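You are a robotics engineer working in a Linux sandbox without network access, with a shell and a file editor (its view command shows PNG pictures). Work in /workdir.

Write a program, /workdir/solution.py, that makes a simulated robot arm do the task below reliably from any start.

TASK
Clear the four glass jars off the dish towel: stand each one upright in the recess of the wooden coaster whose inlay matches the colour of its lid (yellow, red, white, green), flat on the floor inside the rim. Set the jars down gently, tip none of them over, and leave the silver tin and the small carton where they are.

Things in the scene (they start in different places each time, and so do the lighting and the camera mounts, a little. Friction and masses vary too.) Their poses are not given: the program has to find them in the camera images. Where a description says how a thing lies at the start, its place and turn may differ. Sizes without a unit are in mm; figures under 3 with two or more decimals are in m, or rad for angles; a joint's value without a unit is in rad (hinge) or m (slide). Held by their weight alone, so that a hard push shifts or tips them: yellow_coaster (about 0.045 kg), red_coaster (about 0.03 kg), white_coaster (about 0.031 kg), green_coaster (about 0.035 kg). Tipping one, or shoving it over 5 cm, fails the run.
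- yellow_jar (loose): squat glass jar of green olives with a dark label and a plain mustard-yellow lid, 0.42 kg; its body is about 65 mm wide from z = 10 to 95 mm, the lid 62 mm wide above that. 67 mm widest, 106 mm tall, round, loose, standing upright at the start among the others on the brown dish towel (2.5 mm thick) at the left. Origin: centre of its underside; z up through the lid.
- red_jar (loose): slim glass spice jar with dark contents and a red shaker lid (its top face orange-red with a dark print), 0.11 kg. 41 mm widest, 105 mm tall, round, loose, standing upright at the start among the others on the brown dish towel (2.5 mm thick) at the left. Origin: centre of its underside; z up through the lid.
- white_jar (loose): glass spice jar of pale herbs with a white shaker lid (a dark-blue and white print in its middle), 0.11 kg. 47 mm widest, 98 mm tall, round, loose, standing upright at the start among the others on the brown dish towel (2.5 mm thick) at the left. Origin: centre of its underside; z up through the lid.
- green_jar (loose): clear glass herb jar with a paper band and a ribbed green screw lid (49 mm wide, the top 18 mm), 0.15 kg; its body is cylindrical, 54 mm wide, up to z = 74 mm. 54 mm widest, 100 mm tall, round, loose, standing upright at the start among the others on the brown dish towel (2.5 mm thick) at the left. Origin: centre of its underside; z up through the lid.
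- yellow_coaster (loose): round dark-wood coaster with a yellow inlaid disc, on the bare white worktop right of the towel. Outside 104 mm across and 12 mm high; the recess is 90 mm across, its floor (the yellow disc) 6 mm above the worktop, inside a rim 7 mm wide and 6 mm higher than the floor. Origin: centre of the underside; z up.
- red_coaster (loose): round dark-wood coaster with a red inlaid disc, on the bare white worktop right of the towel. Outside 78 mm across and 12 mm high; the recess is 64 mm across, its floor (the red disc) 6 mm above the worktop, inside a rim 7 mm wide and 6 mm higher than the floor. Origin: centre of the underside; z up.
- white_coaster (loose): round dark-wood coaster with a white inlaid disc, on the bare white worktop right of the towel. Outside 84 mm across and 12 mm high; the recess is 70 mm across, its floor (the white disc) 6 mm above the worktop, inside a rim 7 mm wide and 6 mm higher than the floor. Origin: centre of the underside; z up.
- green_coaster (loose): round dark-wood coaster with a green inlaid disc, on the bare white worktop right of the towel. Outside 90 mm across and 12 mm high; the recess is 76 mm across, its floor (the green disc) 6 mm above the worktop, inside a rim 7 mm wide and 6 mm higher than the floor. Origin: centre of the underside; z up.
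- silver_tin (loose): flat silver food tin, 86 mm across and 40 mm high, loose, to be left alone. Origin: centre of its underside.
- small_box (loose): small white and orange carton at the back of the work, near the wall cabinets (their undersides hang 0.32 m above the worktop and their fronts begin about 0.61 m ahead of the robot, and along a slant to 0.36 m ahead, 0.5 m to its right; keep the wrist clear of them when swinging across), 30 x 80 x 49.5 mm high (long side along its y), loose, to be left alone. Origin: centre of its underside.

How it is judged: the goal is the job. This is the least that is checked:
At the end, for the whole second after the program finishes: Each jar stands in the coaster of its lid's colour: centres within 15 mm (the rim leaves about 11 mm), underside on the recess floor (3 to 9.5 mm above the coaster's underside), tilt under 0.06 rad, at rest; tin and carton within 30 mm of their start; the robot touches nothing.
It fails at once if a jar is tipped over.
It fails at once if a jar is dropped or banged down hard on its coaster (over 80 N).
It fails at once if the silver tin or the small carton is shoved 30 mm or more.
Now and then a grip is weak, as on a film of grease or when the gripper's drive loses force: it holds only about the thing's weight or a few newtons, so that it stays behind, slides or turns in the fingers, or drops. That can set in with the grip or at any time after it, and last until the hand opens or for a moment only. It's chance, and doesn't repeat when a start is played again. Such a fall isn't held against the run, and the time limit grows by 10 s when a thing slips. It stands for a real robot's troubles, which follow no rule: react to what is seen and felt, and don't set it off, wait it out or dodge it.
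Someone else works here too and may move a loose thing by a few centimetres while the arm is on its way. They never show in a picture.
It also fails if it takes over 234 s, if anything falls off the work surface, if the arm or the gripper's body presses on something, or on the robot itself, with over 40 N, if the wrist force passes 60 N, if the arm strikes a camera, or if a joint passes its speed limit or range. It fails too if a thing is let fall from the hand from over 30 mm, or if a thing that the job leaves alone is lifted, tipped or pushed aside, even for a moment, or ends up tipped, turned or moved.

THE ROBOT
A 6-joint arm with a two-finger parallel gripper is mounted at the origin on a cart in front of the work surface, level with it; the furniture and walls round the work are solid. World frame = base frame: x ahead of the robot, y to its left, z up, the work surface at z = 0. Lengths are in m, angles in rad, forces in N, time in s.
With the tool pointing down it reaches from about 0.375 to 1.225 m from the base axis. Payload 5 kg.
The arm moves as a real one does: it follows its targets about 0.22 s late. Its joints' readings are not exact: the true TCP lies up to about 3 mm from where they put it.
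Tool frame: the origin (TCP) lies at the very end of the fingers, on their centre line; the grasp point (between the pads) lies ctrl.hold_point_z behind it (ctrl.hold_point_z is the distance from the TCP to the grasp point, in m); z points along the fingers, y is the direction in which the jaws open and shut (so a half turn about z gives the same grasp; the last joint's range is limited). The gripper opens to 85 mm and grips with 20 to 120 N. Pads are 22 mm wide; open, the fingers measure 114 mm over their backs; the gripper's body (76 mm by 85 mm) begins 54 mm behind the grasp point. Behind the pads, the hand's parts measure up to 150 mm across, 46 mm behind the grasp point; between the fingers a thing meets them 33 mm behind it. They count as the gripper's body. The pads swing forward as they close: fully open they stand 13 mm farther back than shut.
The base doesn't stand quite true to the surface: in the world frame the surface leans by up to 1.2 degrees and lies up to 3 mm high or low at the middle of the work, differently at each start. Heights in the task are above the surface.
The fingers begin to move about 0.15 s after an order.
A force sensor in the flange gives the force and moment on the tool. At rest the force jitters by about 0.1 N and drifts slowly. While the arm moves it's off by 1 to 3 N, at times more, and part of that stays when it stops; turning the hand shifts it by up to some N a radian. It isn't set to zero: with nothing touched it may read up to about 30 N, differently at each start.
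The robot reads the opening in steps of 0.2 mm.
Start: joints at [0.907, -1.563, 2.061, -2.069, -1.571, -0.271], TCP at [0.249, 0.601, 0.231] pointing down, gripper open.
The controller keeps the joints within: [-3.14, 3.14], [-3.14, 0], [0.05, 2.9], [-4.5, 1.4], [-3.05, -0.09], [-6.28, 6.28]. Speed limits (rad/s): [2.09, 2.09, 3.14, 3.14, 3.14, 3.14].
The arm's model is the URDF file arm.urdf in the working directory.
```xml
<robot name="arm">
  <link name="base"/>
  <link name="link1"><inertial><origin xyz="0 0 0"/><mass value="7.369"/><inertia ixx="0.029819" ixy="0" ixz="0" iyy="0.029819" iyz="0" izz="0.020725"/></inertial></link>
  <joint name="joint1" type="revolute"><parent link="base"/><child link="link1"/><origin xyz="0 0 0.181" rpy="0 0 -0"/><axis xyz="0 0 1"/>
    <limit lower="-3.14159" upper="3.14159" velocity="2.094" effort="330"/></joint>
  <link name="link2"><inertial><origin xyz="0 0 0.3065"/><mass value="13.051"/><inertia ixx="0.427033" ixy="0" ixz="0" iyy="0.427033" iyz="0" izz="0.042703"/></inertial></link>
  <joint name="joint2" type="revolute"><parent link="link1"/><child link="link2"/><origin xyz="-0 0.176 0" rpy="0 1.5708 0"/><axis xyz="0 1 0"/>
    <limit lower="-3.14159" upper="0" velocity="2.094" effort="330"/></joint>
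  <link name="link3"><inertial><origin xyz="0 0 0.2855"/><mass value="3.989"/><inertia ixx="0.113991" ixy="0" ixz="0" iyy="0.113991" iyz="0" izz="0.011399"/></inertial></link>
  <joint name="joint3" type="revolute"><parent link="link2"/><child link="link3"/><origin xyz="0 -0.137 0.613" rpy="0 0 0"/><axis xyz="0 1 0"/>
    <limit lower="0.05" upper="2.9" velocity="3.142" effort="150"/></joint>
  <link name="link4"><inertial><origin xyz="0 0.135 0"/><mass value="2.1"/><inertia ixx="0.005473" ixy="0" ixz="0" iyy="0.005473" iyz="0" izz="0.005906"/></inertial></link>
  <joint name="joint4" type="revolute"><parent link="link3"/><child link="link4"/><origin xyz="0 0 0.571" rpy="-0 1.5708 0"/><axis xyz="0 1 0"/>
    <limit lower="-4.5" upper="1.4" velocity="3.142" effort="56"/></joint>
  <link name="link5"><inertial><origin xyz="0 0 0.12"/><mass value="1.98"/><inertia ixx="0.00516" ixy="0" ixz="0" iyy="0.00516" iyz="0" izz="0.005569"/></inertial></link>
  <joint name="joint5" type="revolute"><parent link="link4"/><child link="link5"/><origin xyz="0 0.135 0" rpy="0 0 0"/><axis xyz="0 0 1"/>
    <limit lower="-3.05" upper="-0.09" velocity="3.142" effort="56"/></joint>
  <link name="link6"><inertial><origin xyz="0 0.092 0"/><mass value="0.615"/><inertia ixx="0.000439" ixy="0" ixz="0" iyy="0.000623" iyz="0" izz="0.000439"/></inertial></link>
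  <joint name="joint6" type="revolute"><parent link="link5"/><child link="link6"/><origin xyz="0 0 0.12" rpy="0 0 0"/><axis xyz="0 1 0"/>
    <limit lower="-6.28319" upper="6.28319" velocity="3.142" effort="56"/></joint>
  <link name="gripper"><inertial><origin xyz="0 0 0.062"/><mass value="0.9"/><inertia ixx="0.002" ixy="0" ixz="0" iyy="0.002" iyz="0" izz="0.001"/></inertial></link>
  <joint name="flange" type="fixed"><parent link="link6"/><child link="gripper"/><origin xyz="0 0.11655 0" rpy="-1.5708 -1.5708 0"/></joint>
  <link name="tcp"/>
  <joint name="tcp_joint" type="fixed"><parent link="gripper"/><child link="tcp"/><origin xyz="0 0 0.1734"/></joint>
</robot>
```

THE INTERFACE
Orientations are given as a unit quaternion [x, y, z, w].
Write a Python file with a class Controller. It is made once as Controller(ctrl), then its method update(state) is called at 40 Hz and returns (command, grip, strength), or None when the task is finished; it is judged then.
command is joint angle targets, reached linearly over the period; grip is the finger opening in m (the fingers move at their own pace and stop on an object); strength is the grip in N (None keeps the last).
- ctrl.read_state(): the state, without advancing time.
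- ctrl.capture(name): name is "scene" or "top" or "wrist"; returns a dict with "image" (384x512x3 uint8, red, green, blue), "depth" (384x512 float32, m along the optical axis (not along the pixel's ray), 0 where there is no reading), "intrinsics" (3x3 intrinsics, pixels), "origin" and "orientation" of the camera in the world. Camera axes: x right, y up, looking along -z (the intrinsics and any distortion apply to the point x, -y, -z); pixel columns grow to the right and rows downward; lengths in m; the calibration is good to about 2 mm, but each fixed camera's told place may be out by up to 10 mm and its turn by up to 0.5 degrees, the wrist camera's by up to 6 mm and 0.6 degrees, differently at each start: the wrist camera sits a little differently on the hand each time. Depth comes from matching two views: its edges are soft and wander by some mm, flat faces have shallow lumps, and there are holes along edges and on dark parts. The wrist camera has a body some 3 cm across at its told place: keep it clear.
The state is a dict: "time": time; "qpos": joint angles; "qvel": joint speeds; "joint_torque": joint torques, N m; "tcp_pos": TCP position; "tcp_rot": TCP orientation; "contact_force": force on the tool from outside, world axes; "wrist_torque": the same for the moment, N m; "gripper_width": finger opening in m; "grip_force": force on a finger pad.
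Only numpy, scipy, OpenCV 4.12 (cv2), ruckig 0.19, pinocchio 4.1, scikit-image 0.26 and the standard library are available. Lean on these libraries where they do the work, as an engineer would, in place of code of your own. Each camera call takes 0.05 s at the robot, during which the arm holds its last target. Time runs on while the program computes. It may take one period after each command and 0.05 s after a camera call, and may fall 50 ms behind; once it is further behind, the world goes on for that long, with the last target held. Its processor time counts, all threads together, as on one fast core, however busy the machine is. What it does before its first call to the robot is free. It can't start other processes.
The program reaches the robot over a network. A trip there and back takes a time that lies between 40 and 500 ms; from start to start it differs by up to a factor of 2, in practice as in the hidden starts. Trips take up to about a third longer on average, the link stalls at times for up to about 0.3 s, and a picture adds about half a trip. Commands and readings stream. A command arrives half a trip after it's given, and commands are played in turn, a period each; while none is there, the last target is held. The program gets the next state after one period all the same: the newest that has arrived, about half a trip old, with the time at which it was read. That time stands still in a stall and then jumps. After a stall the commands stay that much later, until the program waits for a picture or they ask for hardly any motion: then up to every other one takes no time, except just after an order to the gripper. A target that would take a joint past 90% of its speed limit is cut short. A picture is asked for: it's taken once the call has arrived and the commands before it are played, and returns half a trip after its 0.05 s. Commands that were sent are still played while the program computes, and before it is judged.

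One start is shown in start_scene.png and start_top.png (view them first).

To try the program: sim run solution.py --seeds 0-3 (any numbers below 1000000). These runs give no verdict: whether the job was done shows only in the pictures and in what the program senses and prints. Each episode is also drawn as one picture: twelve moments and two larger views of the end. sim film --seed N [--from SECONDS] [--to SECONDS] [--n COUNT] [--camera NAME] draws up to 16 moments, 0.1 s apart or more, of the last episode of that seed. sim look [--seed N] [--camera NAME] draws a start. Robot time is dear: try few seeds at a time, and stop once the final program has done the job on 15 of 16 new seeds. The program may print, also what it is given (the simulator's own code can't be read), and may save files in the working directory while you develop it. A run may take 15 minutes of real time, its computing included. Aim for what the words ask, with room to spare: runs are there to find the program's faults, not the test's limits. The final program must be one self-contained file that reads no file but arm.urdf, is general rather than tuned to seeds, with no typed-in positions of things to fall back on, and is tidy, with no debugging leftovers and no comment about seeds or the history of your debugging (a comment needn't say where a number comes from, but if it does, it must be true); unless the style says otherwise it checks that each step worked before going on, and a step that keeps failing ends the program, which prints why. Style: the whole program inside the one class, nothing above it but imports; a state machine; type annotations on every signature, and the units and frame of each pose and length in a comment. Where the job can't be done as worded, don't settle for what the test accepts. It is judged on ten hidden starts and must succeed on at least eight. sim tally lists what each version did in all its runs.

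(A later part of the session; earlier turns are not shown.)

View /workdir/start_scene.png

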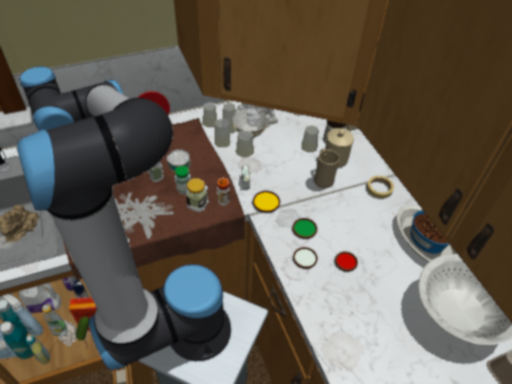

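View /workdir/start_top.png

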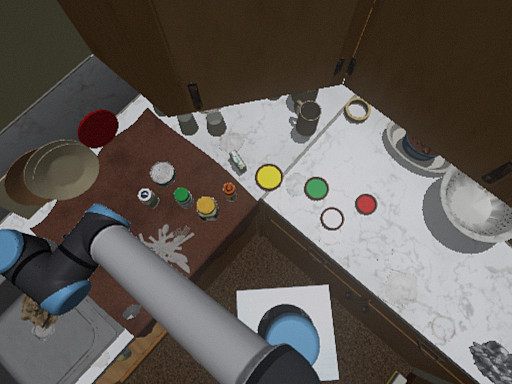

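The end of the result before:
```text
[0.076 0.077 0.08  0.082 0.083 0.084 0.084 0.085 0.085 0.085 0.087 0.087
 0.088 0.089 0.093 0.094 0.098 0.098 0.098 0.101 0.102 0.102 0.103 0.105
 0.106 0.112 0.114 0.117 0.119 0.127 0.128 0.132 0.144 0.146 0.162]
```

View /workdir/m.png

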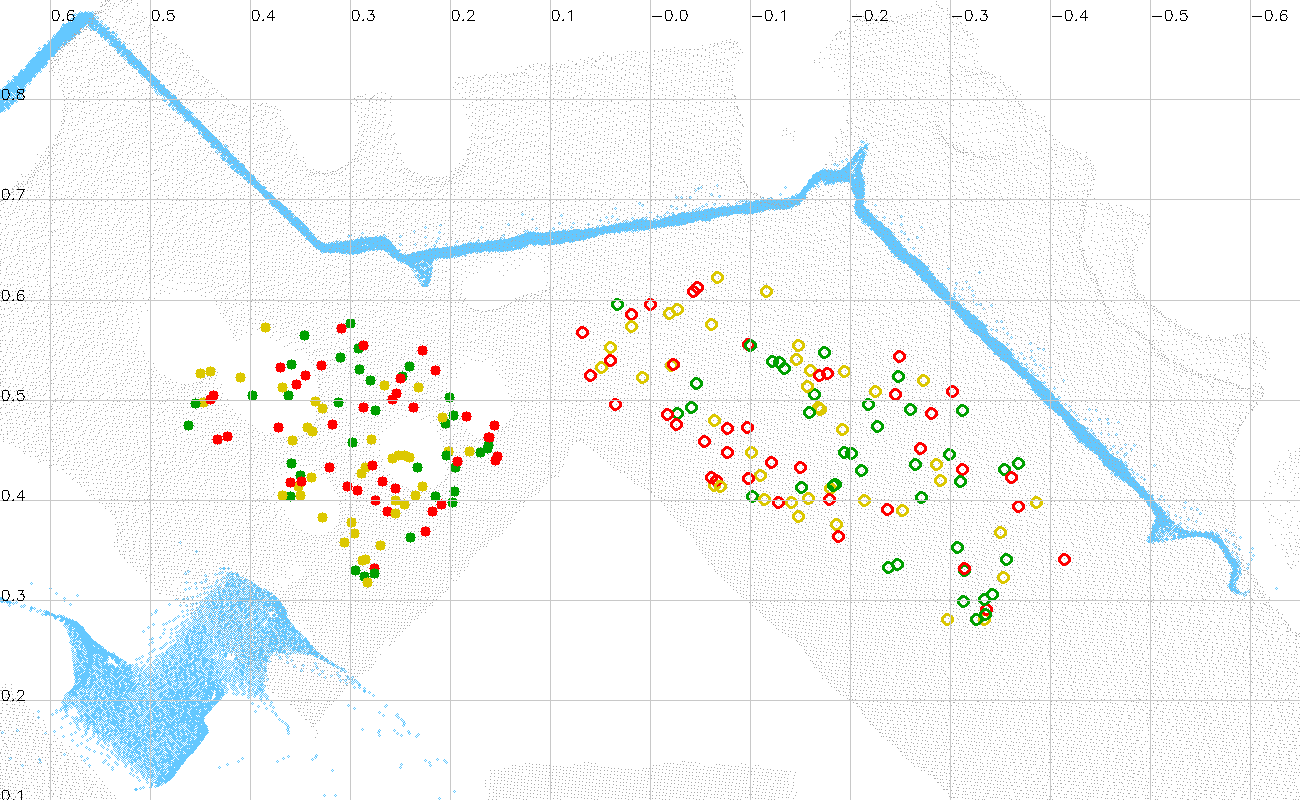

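```bash
cd /workdir; cat > solution.py <<'E'
from collections import Counter, deque
from collections.abc import Callable, Generator
from dataclasses import dataclass
from enum import Enum, auto
from functools import cache
from typing import Any

import cv2
import numpy as np
import pinocchio as pin
import ruckig
from scipy import ndimage
from scipy.optimize import least_squares
from scipy.spatial.transform import Rotation
from skimage.graph import route_through_array


class Controller:
    """Stands each glass jar in the coaster of its lid's colour.

    A state machine: each Phase has one method, a generator that yields once per
    control period and returns the next Phase.

    Lengths are in m, angles in rad, forces in N, times in s. Frames:
      world    the robot's base frame.
      surface  the world frame, tilted and shifted so that the worktop is z = 0.
               Every point, direction and height is in this frame unless noted.
      tool     at the TCP, z along the fingers, y along the jaws, camera on +x.
      camera   x right, y down, z along the optical axis.
    A "pose" is [x, y, z, yaw, pitch, roll] of the pinch point (a point between the
    pads) in the surface frame. Yaw is the heading of the tool's x axis; with zero
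    pitch and roll the tool points down, and pitch leans it to the camera's side.
    """

    class Phase(Enum):
        OVERVIEW = auto()
        SURVEY = auto()
        CHOOSE = auto()
        APPROACH = auto()
        GRASP = auto()
        CARRY = auto()
        ALIGN = auto()
        SET_DOWN = auto()
        RELEASE = auto()
        RECOVER = auto()
        INSPECT = auto()
        DONE = auto()

    class Failure(Exception):
        """The job cannot go on; the message says why."""

    @dataclass(frozen=True)
    class Size:
        """Dimensions of a jar and of its coaster, m."""

        height: float
        lid_radius: float
        grip_width: float  # widest part that the pads close on
        reach: float  # farthest the outline lies from the jar's axis
        coaster_radius: float  # outside of the rim

    @dataclass
    class Jar:
        """Where a jar was last seen."""

        lid: np.ndarray  # centre of the lid's top, m, surface frame
        axis: np.ndarray  # unit vector from the base to the lid, surface frame
        base: np.ndarray  # centre of the underside, m, surface frame

    class View:
        """One picture, with every pixel placed in the surface frame."""

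        def __init__(self, shot: dict[str, Any], camera: np.ndarray) -> None:
            """camera: 4x4 transform from the camera frame to the surface frame, m."""
            self.camera = camera
            self.intrinsics = shot["intrinsics"]
            self.hsv = cv2.cvtColor(shot["image"], cv2.COLOR_RGB2HSV)
            depth = cv2.medianBlur(shot["depth"], 5)
            rows, cols = np.indices(depth.shape, dtype=np.float32)
            to_ray = camera[:3, :3] @ np.linalg.inv(self.intrinsics)
            self.rays = cv2.transform(cv2.merge([cols, rows, np.ones_like(rows)]), to_ray)
            self.points = self.rays * depth[..., None] + camera[:3, 3].astype(np.float32)
            self.height = np.where(depth > 0, self.points[..., 2], np.float32(np.inf))
            normals = np.cross(cv2.Sobel(self.points, -1, 0, 1, ksize=5),
                               cv2.Sobel(self.points, -1, 1, 0, ksize=5))
            normals /= np.sqrt(np.einsum("ijk,ijk->ij", normals, normals))[..., None] + 1e-12
            self.level = normals[..., 2] > 0.8
            # Soft depth edges smear points along the rays; those are seen edge-on.
            facing = np.einsum("ijk,ijk->ij", normals, self.rays) < -0.3
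            self.solid = ndimage.minimum_filter(facing & (depth > 0), 3)

        def pixels(self, points: np.ndarray) -> np.ndarray:
            """Column and row of points (m, surface frame)."""
            seen = (points - self.camera[:3, 3]) @ self.camera[:3, :3] @ self.intrinsics.T
            return (seen[..., :2] / np.maximum(seen[..., 2:], 1e-3)).astype(np.float32)

        def from_above(self, xy: np.ndarray, z: float) -> tuple[np.ndarray, np.ndarray]:
            """Colours and heights seen towards a level grid xy at height z (m)."""
            pixels = self.pixels(np.dstack([xy, np.full(xy.shape[:2], z)]))
            return (cv2.remap(self.hsv, pixels, None, cv2.INTER_NEAREST),
                    cv2.remap(self.height, pixels, None, cv2.INTER_NEAREST, borderValue=np.inf))

    # The things, m.
    SIZES = {
        "yellow": Size(0.106, 0.0310, 0.067, 0.039, 0.052),
        "red": Size(0.105, 0.0185, 0.041, 0.021, 0.039),
        "white": Size(0.098, 0.0215, 0.047, 0.027, 0.042),
        "green": Size(0.100, 0.0245, 0.054, 0.027, 0.045),
    }
    RIM_WIDTH = 0.007
    RIM_HEIGHT = 0.012
    RECESS_FLOOR = 0.006
    CABINET_UNDERSIDE = 0.32

    # OpenCV hue range (it may wrap round), saturation range and least value.
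    COLOURS = {
        "yellow": (17, 36, 70, 255, 60),
        "red": (170, 16, 130, 255, 70),
        "green": (50, 88, 70, 255, 40),
        "white": (0, 180, 0, 50, 70),
        "blue": (100, 130, 70, 255, 20),
    }

    # The hand, m and rad.
    PINCH = 0.015  # the pinch point lies this far behind the TCP
    FULL_OPENING = 0.085
    PAD_SWING = 0.013  # the open pads stand this far back
    FINGER_THICKNESS = 0.015
    WRIST_RADIUS = 0.055
    LEAN = 0.2  # working pitch, which keeps the wrist away from the cabinets
    GRIP_DEPTH = 0.024  # fingertips below the lid's top
    GRIP_FORCE = 40.0  # N

    # Heights above the surface and other lengths, m.
    SURVEY_HEIGHT = 0.26  # of the pinch point
    HOVER_HEIGHT = 0.155  # of the pinch point; the fingers clear every jar
    CARRY_GAP = 0.030  # between a carried jar and whatever it passes over
    LOW_RELIEF = 0.02  # anything higher is an obstacle to go round
    LEG = 0.20  # longest carry between two looks
    MIN_REACH = 0.41  # nearest the pinch point is routed to the base axis
    CELL = 0.005
    MAP_X = (0.15, 0.80)
    MAP_Y = (-0.65, 0.65)

    PERIOD = 0.025  # s
    TRAVEL_SPEED = 0.28  # m/s
    CARRY_SPEED = 0.12  # m/s
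    NEAR_SPEED = 0.08  # m/s
    TOUCH_SPEED = 0.003  # m/s
    TURN_SPEED = 1.6  # rad/s
    TOUCH_FORCE = 2.5  # N
    BUMP_FORCE = 15.0  # N
    MAX_PICKS = 6  # per jar

    def __init__(self, ctrl: Any) -> None:
        self.ctrl = ctrl
        self.model = pin.buildModelFromUrdf("arm.urdf")
        self.data = self.model.createData()
        self.tcp = self.model.getFrameId("tcp")

        self.surface = np.eye(4)  # surface frame to world frame, m
        self.mount = np.eye(4)  # true wrist camera frame to the told one, m
        self.cells = self._grid(self.MAP_X, self.MAP_Y, self.CELL)  # xy of the map cells, m
        self.relief = np.zeros(self.cells.shape[:2], np.float32)  # other things' height, m
        self.supported = np.zeros(self.relief.shape, bool)  # the cell is on the worktop
        self.headroom = np.zeros(self.relief.shape)  # level distance to the cabinets, m
        self.jar_area = np.zeros(2)  # xy amid the jars at the start, m
        self.jars: dict[str, Controller.Jar] = {}
        self.coasters: dict[str, np.ndarray] = {}  # xy of the centres, m
        self.jars_in_view: set[str] = set()
        self.coasters_in_view: set[str] = set()
        self.view: Controller.View | None = None

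        self.colour = ""  # of the jar being worked on
        self.holding = False
        self.held_width = 0.0  # opening when the jar was gripped, m
        self.held_drop = 0.0  # pinch point's height above the jar's base then, m
        self.picks: Counter[str] = Counter()

        self.state: dict[str, Any] = ctrl.read_state()
        self.forces: deque[np.ndarray] = deque(maxlen=8)  # newest readings, world axes
        self.joints = np.array(self.state["qpos"])  # targets, rad
        self.pose = np.zeros(6)  # commanded pose, set once the surface is known
        self.opening = self.FULL_OPENING  # commanded, m
        self.phase = self.Phase.OVERVIEW
        self.machine = self._run()

    def update(self, state: dict[str, Any]) -> tuple[np.ndarray, float, float] | None:
        self.state = state
        self.forces.append(np.asarray(state["contact_force"]))
        try:
            next(self.machine)
        except StopIteration:
            return None
        return self.joints, self.opening, self.GRIP_FORCE

    # ------------------------------------------------------------------ state machine

    def _run(self) -> Generator[None, None, None]:
        phases = {
            self.Phase.OVERVIEW: self._overview,
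            self.Phase.SURVEY: self._survey,
            self.Phase.CHOOSE: self._choose,
            self.Phase.APPROACH: self._approach,
            self.Phase.GRASP: self._grasp,
            self.Phase.CARRY: self._carry,
            self.Phase.ALIGN: self._align,
            self.Phase.SET_DOWN: self._set_down,
            self.Phase.RELEASE: self._release,
            self.Phase.RECOVER: self._recover,
            self.Phase.INSPECT: self._inspect,
        }
        try:
            while self.phase is not self.Phase.DONE:
                self.phase = yield from phases[self.phase]()
            print("All four jars stand in their coasters.")
        except self.Failure as failure:
            print(f"Stopped in {self.phase.name}: {failure}.")
        yield from self._settle()

    def _overview(self) -> Generator[None, None, Phase]:
        """Find the worktop, the cabinets, the coasters and the jars' area from above."""
        for _ in range(3):
            yield
            shot = self.ctrl.capture("top")
            self.surface = self._fit_surface(self._view_of(shot))
            view = self._view_of(shot)
            for colour in self.SIZES:
                centre = self._find_coaster(view, colour, self.cells.mean((0, 1)), 0.6, 0.003)
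                if centre is not None:
                    self.coasters[colour] = centre
            lids = [view.points[self._is_colour(view.hsv, colour) & self._on_map(view.points)
                                & (abs(view.height - size.height) < 0.025)]
                    for colour, size in self.SIZES.items() if colour != "white"]
            lids = [np.median(points[:, :2], axis=0) for points in lids if len(points) > 15]
            if len(lids) >= 2 and len(self.coasters) >= 2:
                self.jar_area = np.mean(lids, axis=0)
                self.headroom = self._measure_headroom(view)
                self.pose = self._pose_from_joints()
                return self.Phase.SURVEY
        raise self.Failure("the top camera does not show the jars and the coasters")

    def _survey(self) -> Generator[None, None, Phase]:
        """Look over the work with the wrist camera, calibrate it and map everything."""
        coasters = np.array(list(self.coasters.values()))
        middle = coasters[np.argmin(np.linalg.norm(coasters - coasters.mean(0), axis=1))]
        between = (self.jar_area + middle) / 2
        shots = []
        for xy, turn, pitch in ((self.jar_area, -1.0, self.LEAN), (between, 0.0, 0.0),
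                                (middle, -1.3, 0.0), (middle, 0.0, 0.35), (middle, 1.3, 0.0),
                                (self.jar_area, 0.0, self.LEAN)):
            yield from self._travel(self._survey_pose(xy, turn, pitch))
            shots.append(((yield from self._shoot()), self._hand(self.pose), self.surface))
        self._calibrate([shot for shot, _, _ in shots])
        self.pose = self._pose_from_joints()
        for shot, hand, surface in shots:
            self._take_in(shot, np.linalg.inv(self.surface) @ surface @ hand)
        for colour in self.SIZES:
            if colour not in self.jars:
                yield from self._search(colour, self.jar_area, is_jar=True)
            if colour not in self.coasters:
                yield from self._search(colour, coasters.mean(0), is_jar=False)
        return self.Phase.CHOOSE

    def _choose(self) -> Generator[None, None, Phase]:
        """Take the first jar of the order in which the carries are the least hindered."""
        @cache
        def best(waiting: frozenset[str]) -> tuple[float, str]:
            standing = {colour: jar.base[:2] if colour in waiting else self.coasters[colour]
                        for colour, jar in self.jars.items()}
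            options = []
            for colour in waiting:
                start, goal = standing[colour], self.coasters[colour]
                cost = (self._route(self._carry_map(colour, standing)[0], start, goal)[1]
                        + self._best_yaw(colour, start, standing)[1]
                        + self._best_yaw(colour, goal, standing)[1])
                options.append((cost + best(waiting - {colour})[0], colour))
            return min(options, default=(0.0, ""))

        yield
        self.colour = best(frozenset(c for c in self.SIZES if not self._is_placed(c)))[1]
        return self.Phase.APPROACH if self.colour else self.Phase.INSPECT

    def _approach(self) -> Generator[None, None, Phase]:
        """Hover over the jar until a picture shows it under the hand."""
        self.picks[self.colour] += 1
        if self.picks[self.colour] > self.MAX_PICKS:
            raise self.Failure(f"the {self.colour} jar is not placed after {self.MAX_PICKS} tries")
        self.opening = self._clear_opening(self.colour)
        for _ in range(5):
            lid = self.jars[self.colour].lid[:2]
            yaw = self._best_yaw(self.colour, lid, self._standing())[0]
            yield from self._travel(np.r_[lid, self.HOVER_HEIGHT, yaw, self.LEAN, 0.0])
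            yield from self._look()
            if self.colour not in self.jars_in_view:
                yield from self._search(self.colour, lid, is_jar=True)
                continue
            seen = self.jars[self.colour].lid[:2]
            crowding = self._crowding(self.colour, seen, np.array([yaw]), self._standing())[0]
            if (np.linalg.norm(seen - lid) < 0.008
                    and crowding < self._best_yaw(self.colour, seen, self._standing())[1] + 0.3):
                return self.Phase.GRASP
        raise self.Failure(f"the {self.colour} jar is never where it was last seen")

    def _grasp(self) -> Generator[None, None, Phase]:
        """Lower the fingers round the lid, check that it is between them and close."""
        size = self.SIZES[self.colour]
        pose = self._grasp_pose()
        yield from self._move(np.r_[pose[:2], self.pose[2], pose[3:]], self.NEAR_SPEED)
        if not (yield from self._move(pose, self.NEAR_SPEED, self._felt(8.0))):
            return self._slipped("the fingers met something on the way down")
        yield from self._look()
        pose = self._grasp_pose()
        offset = np.linalg.norm(pose[:3] - self.pose[:3])
        if self.colour not in self.jars_in_view or offset > 0.012:
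            return self._slipped("it is not between the fingers")
        if offset > 0.0015:
            yield from self._move(pose, self.NEAR_SPEED)
        yield from self._work_fingers(0.0)
        self.held_width = self.state["gripper_width"]
        if not 2 * size.lid_radius - 0.008 < self.held_width < 2 * size.reach + 0.004:
            return self._slipped(f"the fingers closed to {self.held_width * 1000:.0f} mm")
        self.holding = True
        self.held_drop = size.height - self._pinch_depth(self.colour)
        lifted = np.r_[self.pose[:2], self.pose[2] + self.RIM_HEIGHT + self.CARRY_GAP,
                       self.pose[3], self.LEAN, 0.0]
        yield from self._move(lifted, self.NEAR_SPEED, self._grip_changed)
        return self.Phase.CARRY

    def _carry(self) -> Generator[None, None, Phase]:
        """Carry the jar low, over the worktop and round obstacles, looking after each leg."""
        for _ in range(12):
            if not (yield from self._look_at_held()):
                return self._slipped("it is no longer in the hand")
            jar, goal = self.jars[self.colour], self.coasters[self.colour]
            if np.linalg.norm(goal - jar.base[:2]) < 0.015:
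                return self.Phase.ALIGN
            if self._has_shifted() and self._is_bare(jar.base[:2]):
                print(f"The {self.colour} jar is slipping: setting it down to grip it afresh.")
                return self.Phase.SET_DOWN
            self.held_width = self.state["gripper_width"]
            bumped = self._felt(self.BUMP_FORCE)

            def trouble() -> bool:
                return bumped() or self._grip_changed()

            yield from self._follow(self._next_leg(), self.CARRY_SPEED, trouble)
        raise self.Failure(f"the {self.colour} jar does not get to its coaster")

    def _align(self) -> Generator[None, None, Phase]:
        """Bring the jar upright, just above the rim and over the middle of the recess."""
        for _ in range(5):
            pose = self._standing_pose(np.r_[self.coasters[self.colour], self.RIM_HEIGHT + 0.008])
            if np.linalg.norm(pose[:2] - self.pose[:2]) > 0.03:
                return self.Phase.CARRY
            yield from self._move(pose, self.NEAR_SPEED, self._grip_changed)
            if not (yield from self._look_at_held()):
                return self._slipped("it is no longer in the hand")
            self.held_width = self.state["gripper_width"]
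            if self.colour not in self.coasters_in_view:
                return self.Phase.SET_DOWN
            if np.linalg.norm(self.coasters[self.colour] - self.jars[self.colour].base[:2]) < 0.005:
                return self.Phase.SET_DOWN
        raise self.Failure(f"the {self.colour} jar cannot be lined up with its coaster")

    def _set_down(self) -> Generator[None, None, Phase]:
        """Lower the jar until it is felt to stand, in its recess or else on the spot."""
        spot = self.jars[self.colour].base[:2]
        in_recess = np.linalg.norm(self.coasters[self.colour] - spot) < 0.011
        if in_recess:
            spot = self.coasters[self.colour]
        floor = self._ground_height(spot) + (self.RECESS_FLOOR if in_recess else 0.0)
        pose = self._standing_pose(np.r_[spot, floor])
        margin = np.r_[0.0, 0.0, 0.003, 0.0, 0.0, 0.0]
        if self.pose[2] > pose[2] + margin[2]:
            yield from self._move(pose + margin, self.NEAR_SPEED / 3, self._felt(6.0))
        yield from self._wait(0.7)
        touched = not (yield from self._move(pose - margin, self.TOUCH_SPEED,
                                             self._felt(self.TOUCH_FORCE)))
        yield from self._look()
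        return self.Phase.RELEASE

    def _release(self) -> Generator[None, None, Phase]:
        """Let go, rise and see where the jar stands."""
        yield from self._let_go()
        yield from self._look()
        if self.colour not in self.jars_in_view:
            return self._slipped("it is not seen where it was set down")
        return self.Phase.CHOOSE if self._is_placed(self.colour) else self.Phase.APPROACH

    def _recover(self) -> Generator[None, None, Phase]:
        """Get the hand clear after a failed grip and find the jar again."""
        if self.state["gripper_width"] < self.SIZES[self.colour].lid_radius:
            yield from self._rise()
        yield from self._let_go()
        yield from self._look()
        if self.colour not in self.jars_in_view:
            yield from self._search(self.colour, self.pose[:2], is_jar=True)
        return self.Phase.CHOOSE

    def _inspect(self) -> Generator[None, None, Phase]:
        """See every jar in its coaster once more before finishing."""
        unchecked = set(self.SIZES) - (self.jars_in_view & self.coasters_in_view)
        for colour in sorted(unchecked):
            if colour in unchecked:
                xy = self.coasters[colour]
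                yaw = self._best_yaw(colour, xy, {})[0]
                yield from self._travel(np.r_[xy, self.HOVER_HEIGHT + 0.03, yaw, self.LEAN, 0.0])
                yield from self._look()
                if colour not in self.jars_in_view:
                    yield from self._search(colour, xy, is_jar=True)
                unchecked -= self.jars_in_view & self.coasters_in_view
        return self.Phase.DONE if all(map(self._is_placed, self.SIZES)) else self.Phase.CHOOSE

    def _slipped(self, reason: str) -> Phase:
        print(f"Trying the {self.colour} jar again: {reason}.")
        return self.Phase.RECOVER

    # ------------------------------------------------------------------------ checks

    def _is_placed(self, colour: str) -> bool:
        jar = self.jars[colour]
        return bool(np.linalg.norm(jar.lid[:2] - self.coasters[colour]) < 0.011
                    and abs(jar.base[2] - self.RECESS_FLOOR) < 0.004
                    and jar.axis[2] > np.cos(0.06))

    def _grip_changed(self) -> bool:
        return (abs(self.state["gripper_width"] - self.held_width) > 0.0015
                or self.state["grip_force"] < 0.3 * self.GRIP_FORCE)

    def _has_shifted(self) -> bool:
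        """Whether the held jar has slid or turned in the fingers, or the grip is weak."""
        jar = self.jars[self.colour]
        return bool(self.pose[2] - jar.base[2] > self.held_drop + 0.004
                    or jar.axis[2] < np.cos(0.12)
                    or self.state["grip_force"] < 0.3 * self.GRIP_FORCE)

    def _felt(self, limit: float) -> Callable[[], bool]:
        """A test for the wrist force having changed by more than limit from now."""
        start = np.mean(self.forces, axis=0)

        def test() -> bool:
            return bool(np.linalg.norm(np.mean(list(self.forces)[-2:], axis=0) - start) > limit)

        return test

    def _is_bare(self, xy: np.ndarray) -> bool:
        """Whether the held jar could stand on the bare worktop or towel at xy (m)."""
        reach = self.SIZES[self.colour].reach + 0.003
        under = self._disc(xy, reach)
        return bool(self.supported[under].all() and not self.relief[under].any()
                    and all(np.linalg.norm(centre - xy) > reach + self.SIZES[colour].coaster_radius
                            for colour, centre in self.coasters.items()))

    # ---------------------------------------------------------------------- planning

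    def _standing(self) -> dict[str, np.ndarray]:
        """xy of every jar, m."""
        return {colour: jar.base[:2] for colour, jar in self.jars.items()}

    def _clear_opening(self, colour: str) -> float:
        """Finger opening that passes round a jar, m."""
        return min(self.SIZES[colour].grip_width + 0.02, self.FULL_OPENING)

    def _pinch_depth(self, colour: str) -> float:
        """How far the pinch point goes below the lid's top, m."""
        swing = self.PAD_SWING * (self.SIZES[colour].grip_width / self.FULL_OPENING) ** 2
        return self.GRIP_DEPTH + swing - self.PINCH

    @staticmethod
    def _tilt(axis: np.ndarray, yaw: float) -> np.ndarray:
        """Pitch and roll (rad) by which an axis leans, for a hand at this yaw."""
        x, y, z = Rotation.from_euler("z", -yaw).apply(axis)
        return np.array([np.arctan2(x, z), -np.arcsin(y)])

    def _grasp_pose(self) -> np.ndarray:
        """The pose that grips the current jar, along its axis if it stands askew."""
        jar, yaw = self.jars[self.colour], self.pose[3]
        pitch, roll = self._tilt(jar.axis, yaw) if jar.axis[2] < np.cos(0.07) else (0.0, 0.0)
        return np.r_[jar.lid - self._pinch_depth(self.colour) * jar.axis,
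                     yaw, self.LEAN + pitch, roll]

    def _standing_pose(self, base: np.ndarray) -> np.ndarray:
        """The pose that holds the jar upright with its base at a point (m, surface frame)."""
        jar, pose = self.jars[self.colour], self.pose.copy()
        if jar.axis[2] < np.cos(0.03):
            pose[4:] -= self._tilt(jar.axis, pose[3])
        turn = self._hand(pose)[:3, :3] @ self._hand(self.pose)[:3, :3].T
        pose[:3] = base - turn @ (jar.base - self.pose[:3])
        return pose

    @staticmethod
    def _inward(xy: np.ndarray) -> float:
        """The yaw at xy (m) that turns the camera's side to the robot, rad."""
        return float(np.arctan2(xy[1], xy[0]) + np.pi)

    def _survey_pose(self, xy: np.ndarray, turn: float, pitch: float) -> np.ndarray:
        """A pose high above xy (m), or as near as the cabinets and the reach allow."""
        roomy = self.cells[(self.headroom > 0.15) & (np.linalg.norm(self.cells, axis=2) > 0.46)]
        xy = roomy[np.argmin(np.linalg.norm(roomy - xy, axis=1))]
        return np.r_[xy, self.SURVEY_HEIGHT, self._inward(xy) + turn, pitch, 0.0]

    def _crowding(self, colour: str, xy: np.ndarray, yaws: np.ndarray,
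                  standing: dict[str, np.ndarray]) -> np.ndarray:
        """Penalty for each yaw of a hand round a jar at xy (m): 1 is about a graze."""
        ahead = np.c_[np.cos(yaws), np.sin(yaws)]
        jaws = np.c_[np.sin(yaws), -np.cos(yaws)]
        finger = (self._clear_opening(colour) + self.FINGER_THICKNESS) / 2
        gap = np.full(len(yaws), np.inf)
        for other, centre in standing.items():
            for side in (-finger, finger) if other != colour else ():
                gap = np.minimum(gap, np.linalg.norm(xy + side * jaws - centre, axis=1)
                                 - self.SIZES[other].reach - self.FINGER_THICKNESS)
        leaned = np.tan(self.LEAN) * (self.CABINET_UNDERSIDE - self.SIZES[colour].height)
        room = self.headroom[self._cell(xy + leaned * ahead)] - self.WRIST_RADIUS
        return (np.maximum(1 - gap / 0.025, 0) ** 2 + np.maximum(1 - room / 0.05, 0) ** 2
                + 0.03 * (yaws - self._inward(xy)) ** 2)

    def _best_yaw(self, colour: str, xy: np.ndarray,
                  standing: dict[str, np.ndarray]) -> tuple[float, float]:
        """The roomiest yaw (rad) for a hand round a jar at xy (m), and its penalty."""
        yaws = self._inward(xy) + np.linspace(-np.pi / 2, np.pi / 2, 37)
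        penalty = self._crowding(colour, xy, yaws, standing)
        return float(yaws[np.argmin(penalty)]), float(penalty.min())

    def _arm_cost(self) -> np.ndarray:
        """Cost of each map cell for the arm: the cabinets and the inner reach limit."""
        return (1 + 100 * np.maximum(1 - self.headroom / 0.11, 0) ** 2
                + 100 * (np.linalg.norm(self.cells, axis=2) < self.MIN_REACH))

    def _carry_map(self, colour: str,
                   standing: dict[str, np.ndarray]) -> tuple[np.ndarray, np.ndarray]:
        """For each map cell, the cost of carrying a jar there and the height (m) to clear."""
        reach = self.SIZES[colour].reach
        relief = self.relief.copy()
        for other, size in self.SIZES.items():
            if other != colour:
                relief[self._disc(self.coasters[other], size.coaster_radius)] = self.RIM_HEIGHT
        for other, size in self.SIZES.items():
            if other != colour:
                relief[self._disc(standing[other], size.reach)] = size.height + self.RECESS_FLOOR
        span = 2 * round((reach + 0.014) / self.CELL) + 1
        below = cv2.dilate(relief, cv2.getStructuringElement(cv2.MORPH_ELLIPSE, (span, span)))
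        gap = self._distance_to(relief > self.LOW_RELIEF) - reach
        edge = self._distance_to(~self.supported)
        cost = (self._arm_cost() + 300 * below * (below > self.LOW_RELIEF)
                + 12 * np.clip(1 - gap / 0.05, 0, 1) ** 2
                + 4 * (self._distance_to(relief > 0) < reach)
                + 60 * np.clip(1 - edge / (reach + 0.02), 0, 1) ** 2)
        return cost, np.maximum(below, self.RIM_HEIGHT)

    def _route(self, cost: np.ndarray, start: np.ndarray,
               goal: np.ndarray) -> tuple[np.ndarray, float]:
        """The cheapest way from start to goal as xy points (m), and its cost."""
        steps, total = route_through_array(cost, self._cell(start), self._cell(goal))
        path = np.vstack([start, self.cells[tuple(np.transpose(steps))][1:-1], goal])
        # Point reflection at the ends keeps them in place through the smoothing.
        padded = np.pad(path, ((12, 12), (0, 0)), "reflect", reflect_type="odd")
        return ndimage.gaussian_filter1d(padded, 3, axis=0)[12:-12], total * self.CELL

    @staticmethod
    def _run_length(path: np.ndarray) -> np.ndarray:
        """Distance along a path at each of its points."""
        return np.r_[0.0, np.cumsum(np.linalg.norm(np.diff(path, axis=0), axis=1))]

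    def _next_leg(self) -> np.ndarray:
        """Poses that carry the held jar the next part of the way to its coaster."""
        goal, standing = self.coasters[self.colour], self._standing()
        cost, below = self._carry_map(self.colour, standing)
        path = self._route(cost, self.pose[:2], goal)[0]
        along = self._run_length(path)
        ramp = 2 * abs(along[:, None] - along)
        heights = (below[self._cell(path)] - ramp).max(axis=1) + self.CARRY_GAP
        heights += self.pose[2] - self.jars[self.colour].base[2]
        count = np.searchsorted(along, along[-1] / np.ceil(along[-1] / self.LEG) - 1e-6) + 1
        yaw = self._best_yaw(self.colour, goal, standing)[0]
        turned = np.clip(yaw - self.pose[3], -8 * along[count - 1], 8 * along[count - 1])
        yaws = np.linspace(self.pose[3], self.pose[3] + turned, count)
        return np.c_[path[:count], heights[:count], yaws, np.tile(self.pose[4:], (count, 1))]

    # ------------------------------------------------------------------------ motion

    def _hand(self, pose: np.ndarray) -> np.ndarray:
        """4x4 transform from the tool frame to the surface frame at a pose, m."""
        hand = np.eye(4)
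        hand[:3, :3] = pin.rpy.rpyToMatrix(pose[5], pose[4], pose[3]) * [1, -1, -1]
        hand[:3, 3] = pose[:3] + self.PINCH * hand[:3, 2]
        return hand

    def _pose_from_joints(self) -> np.ndarray:
        """The pose that the joint targets stand for."""
        pin.framesForwardKinematics(self.model, self.data, self.joints)
        hand = np.linalg.inv(self.surface) @ self.data.oMf[self.tcp].homogeneous
        roll, pitch, yaw = pin.rpy.matrixToRpy(hand[:3, :3] * [1, -1, -1])
        return np.r_[hand[:3, 3] - self.PINCH * hand[:3, 2], yaw % (2 * np.pi), pitch, roll]

    def _command(self, pose: np.ndarray) -> None:
        """Set the joint targets for a pose close to the last one."""
        goal = pin.SE3(self.surface @ self._hand(pose))
        for _ in range(3):
            pin.framesForwardKinematics(self.model, self.data, self.joints)
            error = pin.log6(self.data.oMf[self.tcp].actInv(goal)).vector
            jacobian = pin.computeFrameJacobian(self.model, self.data, self.joints, self.tcp)
            self.joints = self.joints + np.linalg.solve(jacobian, error)
        self.pose = pose

    def _follow(self, poses: np.ndarray, speed: float,
                stop: Callable[[], bool] | None = None) -> Generator[None, None, bool]:
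        """Move through poses at up to speed (m/s). False if stop() braked the move."""
        poses = np.vstack([self.pose, poses])
        seconds = self._run_length(poses / np.repeat([speed, self.TURN_SPEED], 3))
        ramp = max(2.5 * speed, 0.15 if speed > self.TOUCH_SPEED else 0.05) ** 0.5 * 0.5  # s
        timing, plan, step = (ruckig.Ruckig(1, self.PERIOD), ruckig.InputParameter(1),
                              ruckig.OutputParameter(1))
        plan.target_position = [seconds[-1]]
        plan.max_velocity, plan.max_acceleration = [1.0], [1 / ramp]
        plan.max_jerk = [3 / ramp ** 2]
        completed, result = True, ruckig.Result.Working
        while result == ruckig.Result.Working:
            if completed and stop is not None and stop():
                completed = False
                plan.control_interface = ruckig.ControlInterface.Velocity
            result = timing.update(plan, step)
            step.pass_to_input(plan)
            self._command(np.array([np.interp(step.new_position[0], seconds, column)
                                    for column in poses.T]))
            yield
        return completed

    def _move(self, pose: np.ndarray, speed: float,
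              stop: Callable[[], bool] | None = None) -> Generator[None, None, bool]:
        return (yield from self._follow(pose[None], speed, stop))

    def _rise(self) -> Generator[None, None, None]:
        if self.pose[2] < self.HOVER_HEIGHT - 0.005:
            yield from self._move(np.r_[self.pose[:2], self.HOVER_HEIGHT, self.pose[3:]],
                                  self.CARRY_SPEED)

    def _travel(self, pose: np.ndarray) -> Generator[None, None, None]:
        """Take the empty hand to a pose, above the jars and clear of the cabinets."""
        yield from self._rise()
        poses = np.array([self.pose, pose])
        if np.linalg.norm(pose[:2] - self.pose[:2]) > 0.05:
            path = self._route(self._arm_cost(), self.pose[:2], pose[:2])[0]
            along = self._run_length(path)
            poses = np.c_[path, self.pose[2:] + np.outer(along / along[-1], (pose - self.pose)[2:])]
        if not (yield from self._follow(poses, self.TRAVEL_SPEED, self._felt(25.0))):
            raise self.Failure("the hand ran into something")

    def _wait(self, seconds: float) -> Generator[None, None, None]:
        for _ in range(round(seconds / self.PERIOD)):
            yield

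    def _settle(self) -> Generator[None, None, None]:
        """Wait until the readings show the arm at its target."""
        for _ in range(round(2.0 / self.PERIOD)):
            yield
            if abs(self.state["qpos"] - self.joints).max() < 3e-4:
                return

    def _work_fingers(self, opening: float) -> Generator[None, None, None]:
        """Order an opening (m) and wait until the fingers reach it or stop on something."""
        self.opening = opening
        widths: deque[float] = deque(maxlen=6)
        for _ in range(round(3.0 / self.PERIOD)):
            yield
            widths.append(self.state["gripper_width"])
            squeezing = opening == 0.0 and self.state["grip_force"] > 0.5 * self.GRIP_FORCE
            if abs(widths[-1] - opening) < 0.002 or (
                    squeezing and len(widths) == widths.maxlen and np.ptp(widths) < 0.0005):
                return

    def _let_go(self) -> Generator[None, None, None]:
        yield from self._work_fingers(self._clear_opening(self.colour))
        self.holding = False
        yield from self._rise()

    # ----------------------------------------------------------------------- looking

    def _shoot(self) -> Generator[None, None, dict[str, Any]]:
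        """A wrist picture taken with the arm at rest."""
        yield from self._wait(0.4)
        shot = self.ctrl.capture("wrist")
        yield
        return shot

    def _look(self) -> Generator[None, None, None]:
        self._take_in((yield from self._shoot()), self._hand(self.pose))

    def _look_at_held(self) -> Generator[None, None, bool]:
        """Look, and tell whether the jar is still between the pads."""
        for _ in range(2):
            yield from self._look()
            if self.state["gripper_width"] < self.SIZES[self.colour].lid_radius:
                return False
            if self.colour in self.jars_in_view:
                return bool(np.linalg.norm(self.jars[self.colour].lid - self.pose[:3]) < 0.03)
        return False

    def _search(self, colour: str, xy: np.ndarray, is_jar: bool) -> Generator[None, None, None]:
        """Look at and round xy (m) until the jar or coaster of a colour is seen."""
        for offset in ((0, 0), (0, 0.15), (0.1, 0), (0, -0.15), (-0.12, 0)):
            yield from self._travel(self._survey_pose(xy + offset, 0.0, self.LEAN + offset[0]))
            yield from self._look()
            if colour in (self.jars_in_view if is_jar else self.coasters_in_view):
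                return
        raise self.Failure(f"no upright {colour} jar is to be seen" if is_jar
                           else f"no {colour} coaster is to be seen")

    def _told_camera(self, shot: dict[str, Any]) -> np.ndarray:
        """4x4 transform from a picture's camera frame to the world frame as told, m."""
        camera = np.eye(4)
        camera[:3, :3] = Rotation.from_quat(shot["orientation"]).as_matrix() * [1, -1, -1]
        camera[:3, 3] = shot["origin"]
        return camera

    def _view_of(self, shot: dict[str, Any]) -> View:
        return self.View(shot, np.linalg.inv(self.surface) @ self._told_camera(shot) @ self.mount)

    def _take_in(self, shot: dict[str, Any], hand: np.ndarray) -> None:
        """Update the jars, coasters and map from a wrist picture; hand is as from _hand."""
        self.view = view = self._view_of(shot)
        self.jars_in_view, self.coasters_in_view = set(), set()
        for colour in self.SIZES:
            jar = self._find_jar(view, colour)
            if jar is not None:
                self.jars[colour] = jar
                self.jars_in_view.add(colour)
            centre = self._locate_coaster(view, colour)
            if centre is not None:
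                self.coasters[colour] = centre
                self.coasters_in_view.add(colour)
        self._update_map(view, hand)

    def _is_colour(self, hsv: np.ndarray, colour: str) -> np.ndarray:
        first, last, least, most, darkest = self.COLOURS[colour]
        hues = ((first, last),) if first < last else ((first, 180), (0, last))
        return np.any([cv2.inRange(hsv, (low, least, darkest), (high, most, 255))
                       for low, high in hues], axis=0)

    @staticmethod
    def _fit_plane(points: np.ndarray, tolerances: tuple[float, ...]) -> np.ndarray:
        """[a, b, c] of z = a x + b y + c, leaving out points beyond each tolerance (m)."""
        basis = np.c_[points[:, :2], np.ones(len(points))]
        plane = np.array([0.0, 0.0, np.median(points[:, 2])])
        for tolerance in tolerances:
            near = abs(basis @ plane - points[:, 2]) < tolerance
            plane = np.linalg.lstsq(basis[near], points[near, 2], rcond=None)[0]
        return plane

    @staticmethod
    def _transform(turn: np.ndarray, shift: np.ndarray) -> np.ndarray:
        """4x4 transform from a rotation vector (rad) and a translation (m)."""
        return pin.SE3(pin.exp3(turn), shift).homogeneous

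    def _worktop_points(self, view: View, tolerance: float) -> np.ndarray:
        """Points of the bare worktop, within tolerance (m) of z = 0."""
        return view.points[self._is_colour(view.hsv, "white") & (abs(view.height) < tolerance)
                           & self._on_map(view.points)]

    def _fit_surface(self, view: View) -> np.ndarray:
        """4x4 transform from the surface frame to the world frame as a view shows it, m."""
        points = self._worktop_points(view, 0.04)[::5]
        if len(points) < 100:
            raise self.Failure("the worktop is not to be seen")
        a, b, c = self._fit_plane(points, (0.03, 0.012, 0.006))
        return self.surface @ self._transform(np.array([b, -a, 0.0]), np.array([0.0, 0.0, c]))

    def _ground_height(self, xy: np.ndarray) -> float:
        """Height (m) of the worktop or towel round xy (m) in the last view."""
        near = ((abs(self.view.height) < 0.005)
                & (np.linalg.norm(self.view.points[..., :2] - xy, axis=2) < 0.09))
        return float(np.median(self.view.height[near])) if near.any() else 0.0

    def _measure_headroom(self, view: View) -> np.ndarray:
        """Level distance (m) from each map cell to the wall cabinets; zero under them."""
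        high = ((view.height > self.CABINET_UNDERSIDE - 0.04) & (view.height < 0.7)
                & self._on_map(view.points)).astype(np.uint8)
        pin.framesForwardKinematics(self.model, self.data, self.joints)
        arm = [*(joint.translation for joint in self.data.oMi), self.data.oMf[self.tcp].translation]
        cv2.polylines(high, [view.pixels(np.array(arm)).astype(np.int32)], False, 0, 110)
        hits = np.zeros(self.relief.shape)
        np.add.at(hits, self._cell(view.points[high > 0]), 1)
        behind = np.maximum.accumulate(hits >= 3, axis=0)
        return self._distance_to(behind)

    def _find_coaster(self, view: View, colour: str, near: np.ndarray, within: float,
                      step: float) -> np.ndarray | None:
        """xy (m) of a thin dark ring round a coloured disc, within a square about near."""
        outer = self.SIZES[colour].coaster_radius
        inner = outer - self.RIM_WIDTH
        span = np.array([-1, 1]) * (within + outer)
        xy = self._grid(near[0] + span, near[1] + span, step)
        hsv, height = view.from_above(xy, (self.RIM_HEIGHT + self.RECESS_FLOOR / 2) / 2)
        visible = abs(height) < 0.025
        inlay = self._is_colour(hsv, colour) & visible
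        if inlay.sum() * step ** 2 < 3e-4:
            return None
        light = np.log(hsv[..., 2].astype(np.float32) + 5)
        size = 2 * round(1.5 * self.RIM_WIDTH / step) + 1
        dark = np.minimum(cv2.morphologyEx(light, cv2.MORPH_BLACKHAT, np.ones((size, size))) / 0.3, 1)
        half = round(outer / step) + 1
        radius = step * np.hypot(*np.mgrid[-half:half + 1, -half:half + 1])

        def share(mask: np.ndarray, low: float, high: float) -> np.ndarray:
            """The part of a ring from radius low to high (m) about each cell that is set."""
            ring = np.clip(np.minimum(radius - low, high - radius) / step + 0.5, 0, 1)
            return cv2.filter2D(mask.astype(np.float32), -1, ring / ring.sum(),
                                borderType=cv2.BORDER_CONSTANT)

        rim = share(dark * visible, inner, outer) / np.maximum(share(visible, inner, outer), 0.4)
        band = (inner - 0.010, inner - 0.004)
        filled = share(inlay, *band) / np.maximum(share(visible, *band), 0.3)
        score = rim * np.minimum(filled / 0.6, 1)
        if score.max() < 0.6:
            return None
        peak = xy[np.unravel_index(np.argmax(score), score.shape)]
        weight = np.maximum(score - 0.85 * score.max(), 0) * (abs(xy - peak).max(axis=2) < 0.006)
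        return np.tensordot(weight, xy, 2) / weight.sum()

    def _locate_coaster(self, view: View, colour: str) -> np.ndarray | None:
        """xy (m) of a coaster in a wrist view: a wide, coarse search and then a fine one."""
        known = self.coasters.get(colour)
        near, within = (view.camera[:2, 3], 0.3) if known is None else (known, 0.09)
        rough = self._find_coaster(view, colour, near, within, 0.002)
        return None if rough is None else self._find_coaster(view, colour, rough, 0.012, 0.001)

    def _find_jar(self, view: View, colour: str) -> Jar | None:
        """A jar, from the flat, round top of its lid."""
        size = self.SIZES[colour]
        coloured = self._is_colour(view.hsv, colour)
        tops = coloured & view.level & (view.height > size.height - 0.015) & (view.height < 0.28)
        tops = cv2.morphologyEx(tops.astype(np.uint8), cv2.MORPH_CLOSE, np.ones((5, 5)))
        outlines = cv2.findContours(tops, cv2.RETR_EXTERNAL, cv2.CHAIN_APPROX_SIMPLE)[0]
        for outline in sorted(outlines, key=cv2.contourArea, reverse=True)[:4]:
            patch = cv2.fillConvexPoly(np.zeros_like(tops), cv2.convexHull(outline), 1) > 0
            patch &= np.isfinite(view.height)
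            if patch.sum() < 250:
                continue
            if colour == "white" and self._is_colour(view.hsv, "blue")[patch].mean() < 0.05:
                continue
            jar = self._fit_lid(view, size, coloured, patch)
            if jar is not None and self._on_map(jar.lid):
                return jar
        return None

    def _fit_lid(self, view: View, size: Size, coloured: np.ndarray,
                 patch: np.ndarray) -> Jar | None:
        """Fit a plane to a patch of a lid's top, and a circle to the colour's edge in it."""
        points = view.points[patch].astype(float)
        a, b, c = self._fit_plane(points[::3], (0.012, 0.004, 0.002, 0.001))
        axis = np.array([-a, -b, 1.0]) / np.linalg.norm([a, b, 1.0])
        level = c * axis[2]  # the plane is axis . point = level
        above = view.points @ axis.astype(np.float32) - level
        top = coloured & (abs(above) < 0.002) & ndimage.maximum_filter(patch, 15)
        top = cv2.morphologyEx(top.astype(np.uint8), cv2.MORPH_OPEN, np.ones((2, 2)))
        if top.sum() < 100:
            return None
        top = cv2.fillConvexPoly(np.zeros_like(top), cv2.convexHull(cv2.findNonZero(top)), 1)
        edge = cv2.findContours(top, cv2.RETR_EXTERNAL, cv2.CHAIN_APPROX_NONE)[0][0][:, 0]
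        hidden = ndimage.maximum_filter((above > 0.006) & np.isfinite(view.height), 7,
                                        mode="constant", cval=True)
        cols, rows = edge[~hidden[edge[:, 1], edge[:, 0]]].T
        if len(cols) < 0.4 * len(edge):
            return None
        eye, rays = view.camera[:3, 3], view.rays[rows, cols]
        edge_points = eye + rays * ((level - axis @ eye) / (rays @ axis))[:, None]

        def on_plane(xy: np.ndarray) -> np.ndarray:
            return np.r_[xy, a * xy[0] + b * xy[1] + c]

        def misfit(xy: np.ndarray) -> np.ndarray:
            return 1000 * (np.linalg.norm(edge_points - on_plane(xy), axis=1) - size.lid_radius)

        fit = least_squares(misfit, points[:, :2].mean(0), loss="soft_l1", f_scale=0.7)
        if np.percentile(abs(fit.fun), 70) > 2.2:
            return None
        lid = on_plane(fit.x)
        return self.Jar(lid, axis, lid - size.height * axis)

    def _update_map(self, view: View, hand: np.ndarray) -> None:
        """Note the worktop's extent and the height of everything but jars and coasters."""
        floor = view.from_above(self.cells, 0.0)[1]
        self.relief[abs(floor) < 0.006] = 0.0
        points = view.points[view.solid & (view.height > 0.008) & (view.height < 0.2)
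                             & self._on_map(view.points)]
        local = (points - hand[:3, 3]) @ hand[:3, :3]  # tool frame
        points = points[(local[:, 2] > 0.008) | (abs(local[:, 0]) > 0.05) | (abs(local[:, 1]) > 0.09)]
        for colour, jar in self.jars.items():
            off_axis = np.linalg.norm(np.cross(points - jar.base, jar.axis), axis=1)
            points = points[(off_axis > self.SIZES[colour].reach + 0.008)
                            | (points[:, 2] < jar.base[2] - 0.008)]
        np.maximum.at(self.relief, self._cell(points), points[:, 2])
        for colour, centre in self.coasters.items():
            self.relief[self._disc(centre, self.SIZES[colour].coaster_radius + 0.008)] = 0.0
        for colour, jar in self.jars.items():
            if jar.base[2] < self.LOW_RELIEF:
                self.relief[self._disc(jar.base[:2], self.SIZES[colour].reach + 0.008)] = 0.0
        seen = (self.supported | (abs(floor) < self.LOW_RELIEF)).astype(np.uint8)
        self.supported = ndimage.binary_fill_holes(seen) & ~(floor < -0.03)

    def _calibrate(self, shots: list[dict[str, Any]]) -> None:
        """Fit the wrist camera's mount and the surface frame so that the pictures agree."""
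        told = [self._told_camera(shot) for shot in shots]
        marks, worktop = [], []  # directions and points (m) in each picture's camera frame
        for index, shot in enumerate(shots):
            view = self._view_of(shot)
            view = self.View(shot, np.linalg.inv(self._fit_surface(view)) @ told[index])
            rotation, eye = view.camera[:3, :3], view.camera[:3, 3]
            points = self._worktop_points(view, 0.003)
            worktop.append((points[::len(points) // 60 + 1] - eye) @ rotation)
            for colour in self.SIZES:
                centre = self._locate_coaster(view, colour)
                if centre is not None:
                    marks.append((index, colour, (np.r_[centre, 0.0075] - eye) @ rotation))
        if max(Counter(colour for _, colour, _ in marks).values(), default=0) < 3:
            raise self.Failure("too few sightings of a coaster to calibrate the wrist camera")

        def frames(guess: np.ndarray) -> tuple[np.ndarray, np.ndarray]:
            return (self._transform(guess[:3], guess[3:6]),
                    self.surface @ self._transform(np.r_[guess[6:8], 0.0], np.r_[0.0, 0.0, guess[8]]))

        def misfit(guess: np.ndarray) -> np.ndarray:
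            mount, surface = frames(guess)
            cameras = np.linalg.inv(surface) @ told @ mount
            sightings: dict[str, list[np.ndarray]] = {}
            for index, colour, direction in marks:
                ray, eye = cameras[index, :3, :3] @ direction, cameras[index, :3, 3]
                sightings.setdefault(colour, []).append((eye + ray * (0.0075 - eye[2]) / ray[2])[:2])
            return np.concatenate([
                *(np.ravel(xy - np.mean(xy, axis=0)) / 0.0006 for xy in sightings.values()),
                *((points @ camera[2, :3] + camera[2, 3]) / 0.002
                  for points, camera in zip(worktop, cameras)),
                guess[:3] / 0.01, guess[3:6] / 0.006])

        fit = least_squares(misfit, np.zeros(9), loss="soft_l1", x_scale=0.01)
        self.mount, self.surface = frames(fit.x)

    # --------------------------------------------------------------------------- map

    @staticmethod
    def _grid(x_range: Any, y_range: Any, step: float) -> np.ndarray:
        """xy (m) of a grid whose rows run along x and whose columns run along y."""
        return np.dstack(np.meshgrid(np.arange(*x_range, step), np.arange(*y_range, step),
                                     indexing="ij"))

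    def _on_map(self, points: np.ndarray) -> np.ndarray:
        x, y = points[..., 0], points[..., 1]
        return (x > self.MAP_X[0]) & (x < self.MAP_X[1]) & (y > self.MAP_Y[0]) & (y < self.MAP_Y[1])

    def _cell(self, points: np.ndarray) -> tuple[np.ndarray, np.ndarray]:
        """Row and column of the map cell nearest to each point (m)."""
        index = np.rint((points[..., :2] - self.cells[0, 0]) / self.CELL).astype(int)
        index = np.clip(index, 0, np.array(self.relief.shape) - 1)
        return index[..., 0], index[..., 1]

    def _disc(self, centre: np.ndarray, radius: float) -> np.ndarray:
        """The map cells within radius (m) of centre (xy, m)."""
        return ((self.cells[:, :1, 0] - centre[0]) ** 2
                + (self.cells[:1, :, 1] - centre[1]) ** 2) < radius ** 2

    def _distance_to(self, mask: np.ndarray) -> np.ndarray:
        """Distance (m) from each map cell to the nearest cell of a mask."""
        return self.CELL * cv2.distanceTransform((~mask).astype(np.uint8), cv2.DIST_L2, 5)
E
cat > off.py <<'E'
import pickle,glob,time,numpy as np,cv2,sys
import solution
from solution import Controller
np.set_printoptions(precision=4,suppress=True,linewidth=170)
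LS=solution.least_squares; fits=[]
def ls(*a,**k):
    r=LS(*a,**k); fits.append(r); return r
solution.least_squares=ls
class Fake:
    def __init__(s,st,shot): s.st=st; s.shot=shot
    def read_state(s): return s.st
    def capture(s,n): return s.shot
def mapimg(c):
    im=np.zeros((*c.relief.shape,3),np.uint8); im[c.supported]=90
    im[c.relief>0]=(0,200,200); im[c.relief>.02]=(0,0,255); im[...,0]=np.where(c.headroom<.001,255,np.where(c.headroom<.055,150,im[...,0]))
    for k,v in c.coasters.items(): im[c._disc(v,c.SIZES[k].coaster_radius)]=(0,120,0)
    for k,v in c.jars.items(): im[c._disc(v.base,c.SIZES[k].reach)]=(255,255,255)
    return im
if __name__=='__main__':
  ims=[]
  for f in sorted(glob.glob('data/v_*')):
    P,L=pickle.load(open(f,'rb')); c=Controller(Fake(L[0][0],P[0]))
    t=time.process_time(); list(c._overview()); print('overview',time.process_time()-t,c.jar_area,c.coasters,c.surface[2])
    t=time.process_time(); c._calibrate(P[2:11]); print('calib',time.process_time()-t,fits[-1].x,'\n',(fits[-1].fun[:40]*.6).round(1), fits[-1].fun[60:].std()*2)
    for p in P[2:11]:
        c.joints=p['q']; c.pose=c._pose_from_joints(); fits.clear(); t=time.process_time(); c._take_in(p,c._hand(c.pose))
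        print(round(time.process_time()-t,2),*[f'{k} {c.jars[k].lid} {c.jars[k].axis[:2]}' for k in sorted(c.jars_in_view)],[round(np.median(r.fun),1) for r in fits]); print('     C',*[f'{k} {c.coasters[k]}' for k in sorted(c.coasters_in_view)])
    t=time.process_time(); list(c._choose()); print('choose',c.colour,time.process_time()-t)
    im=mapimg(c)
    for k in c.SIZES:
        path=c._route(c._carry_map(k,c._standing())[0],c.jars[k].base[:2],c.coasters[k])[0]; im[c._cell(path)]=(255,0,255)
    ims.append(cv2.resize(im[::-1,::-1],None,fx=4,fy=4,interpolation=0))
  cv2.imwrite('m.png',np.vstack(ims))
E
OMP_NUM_THREADS=1 python off.py
```

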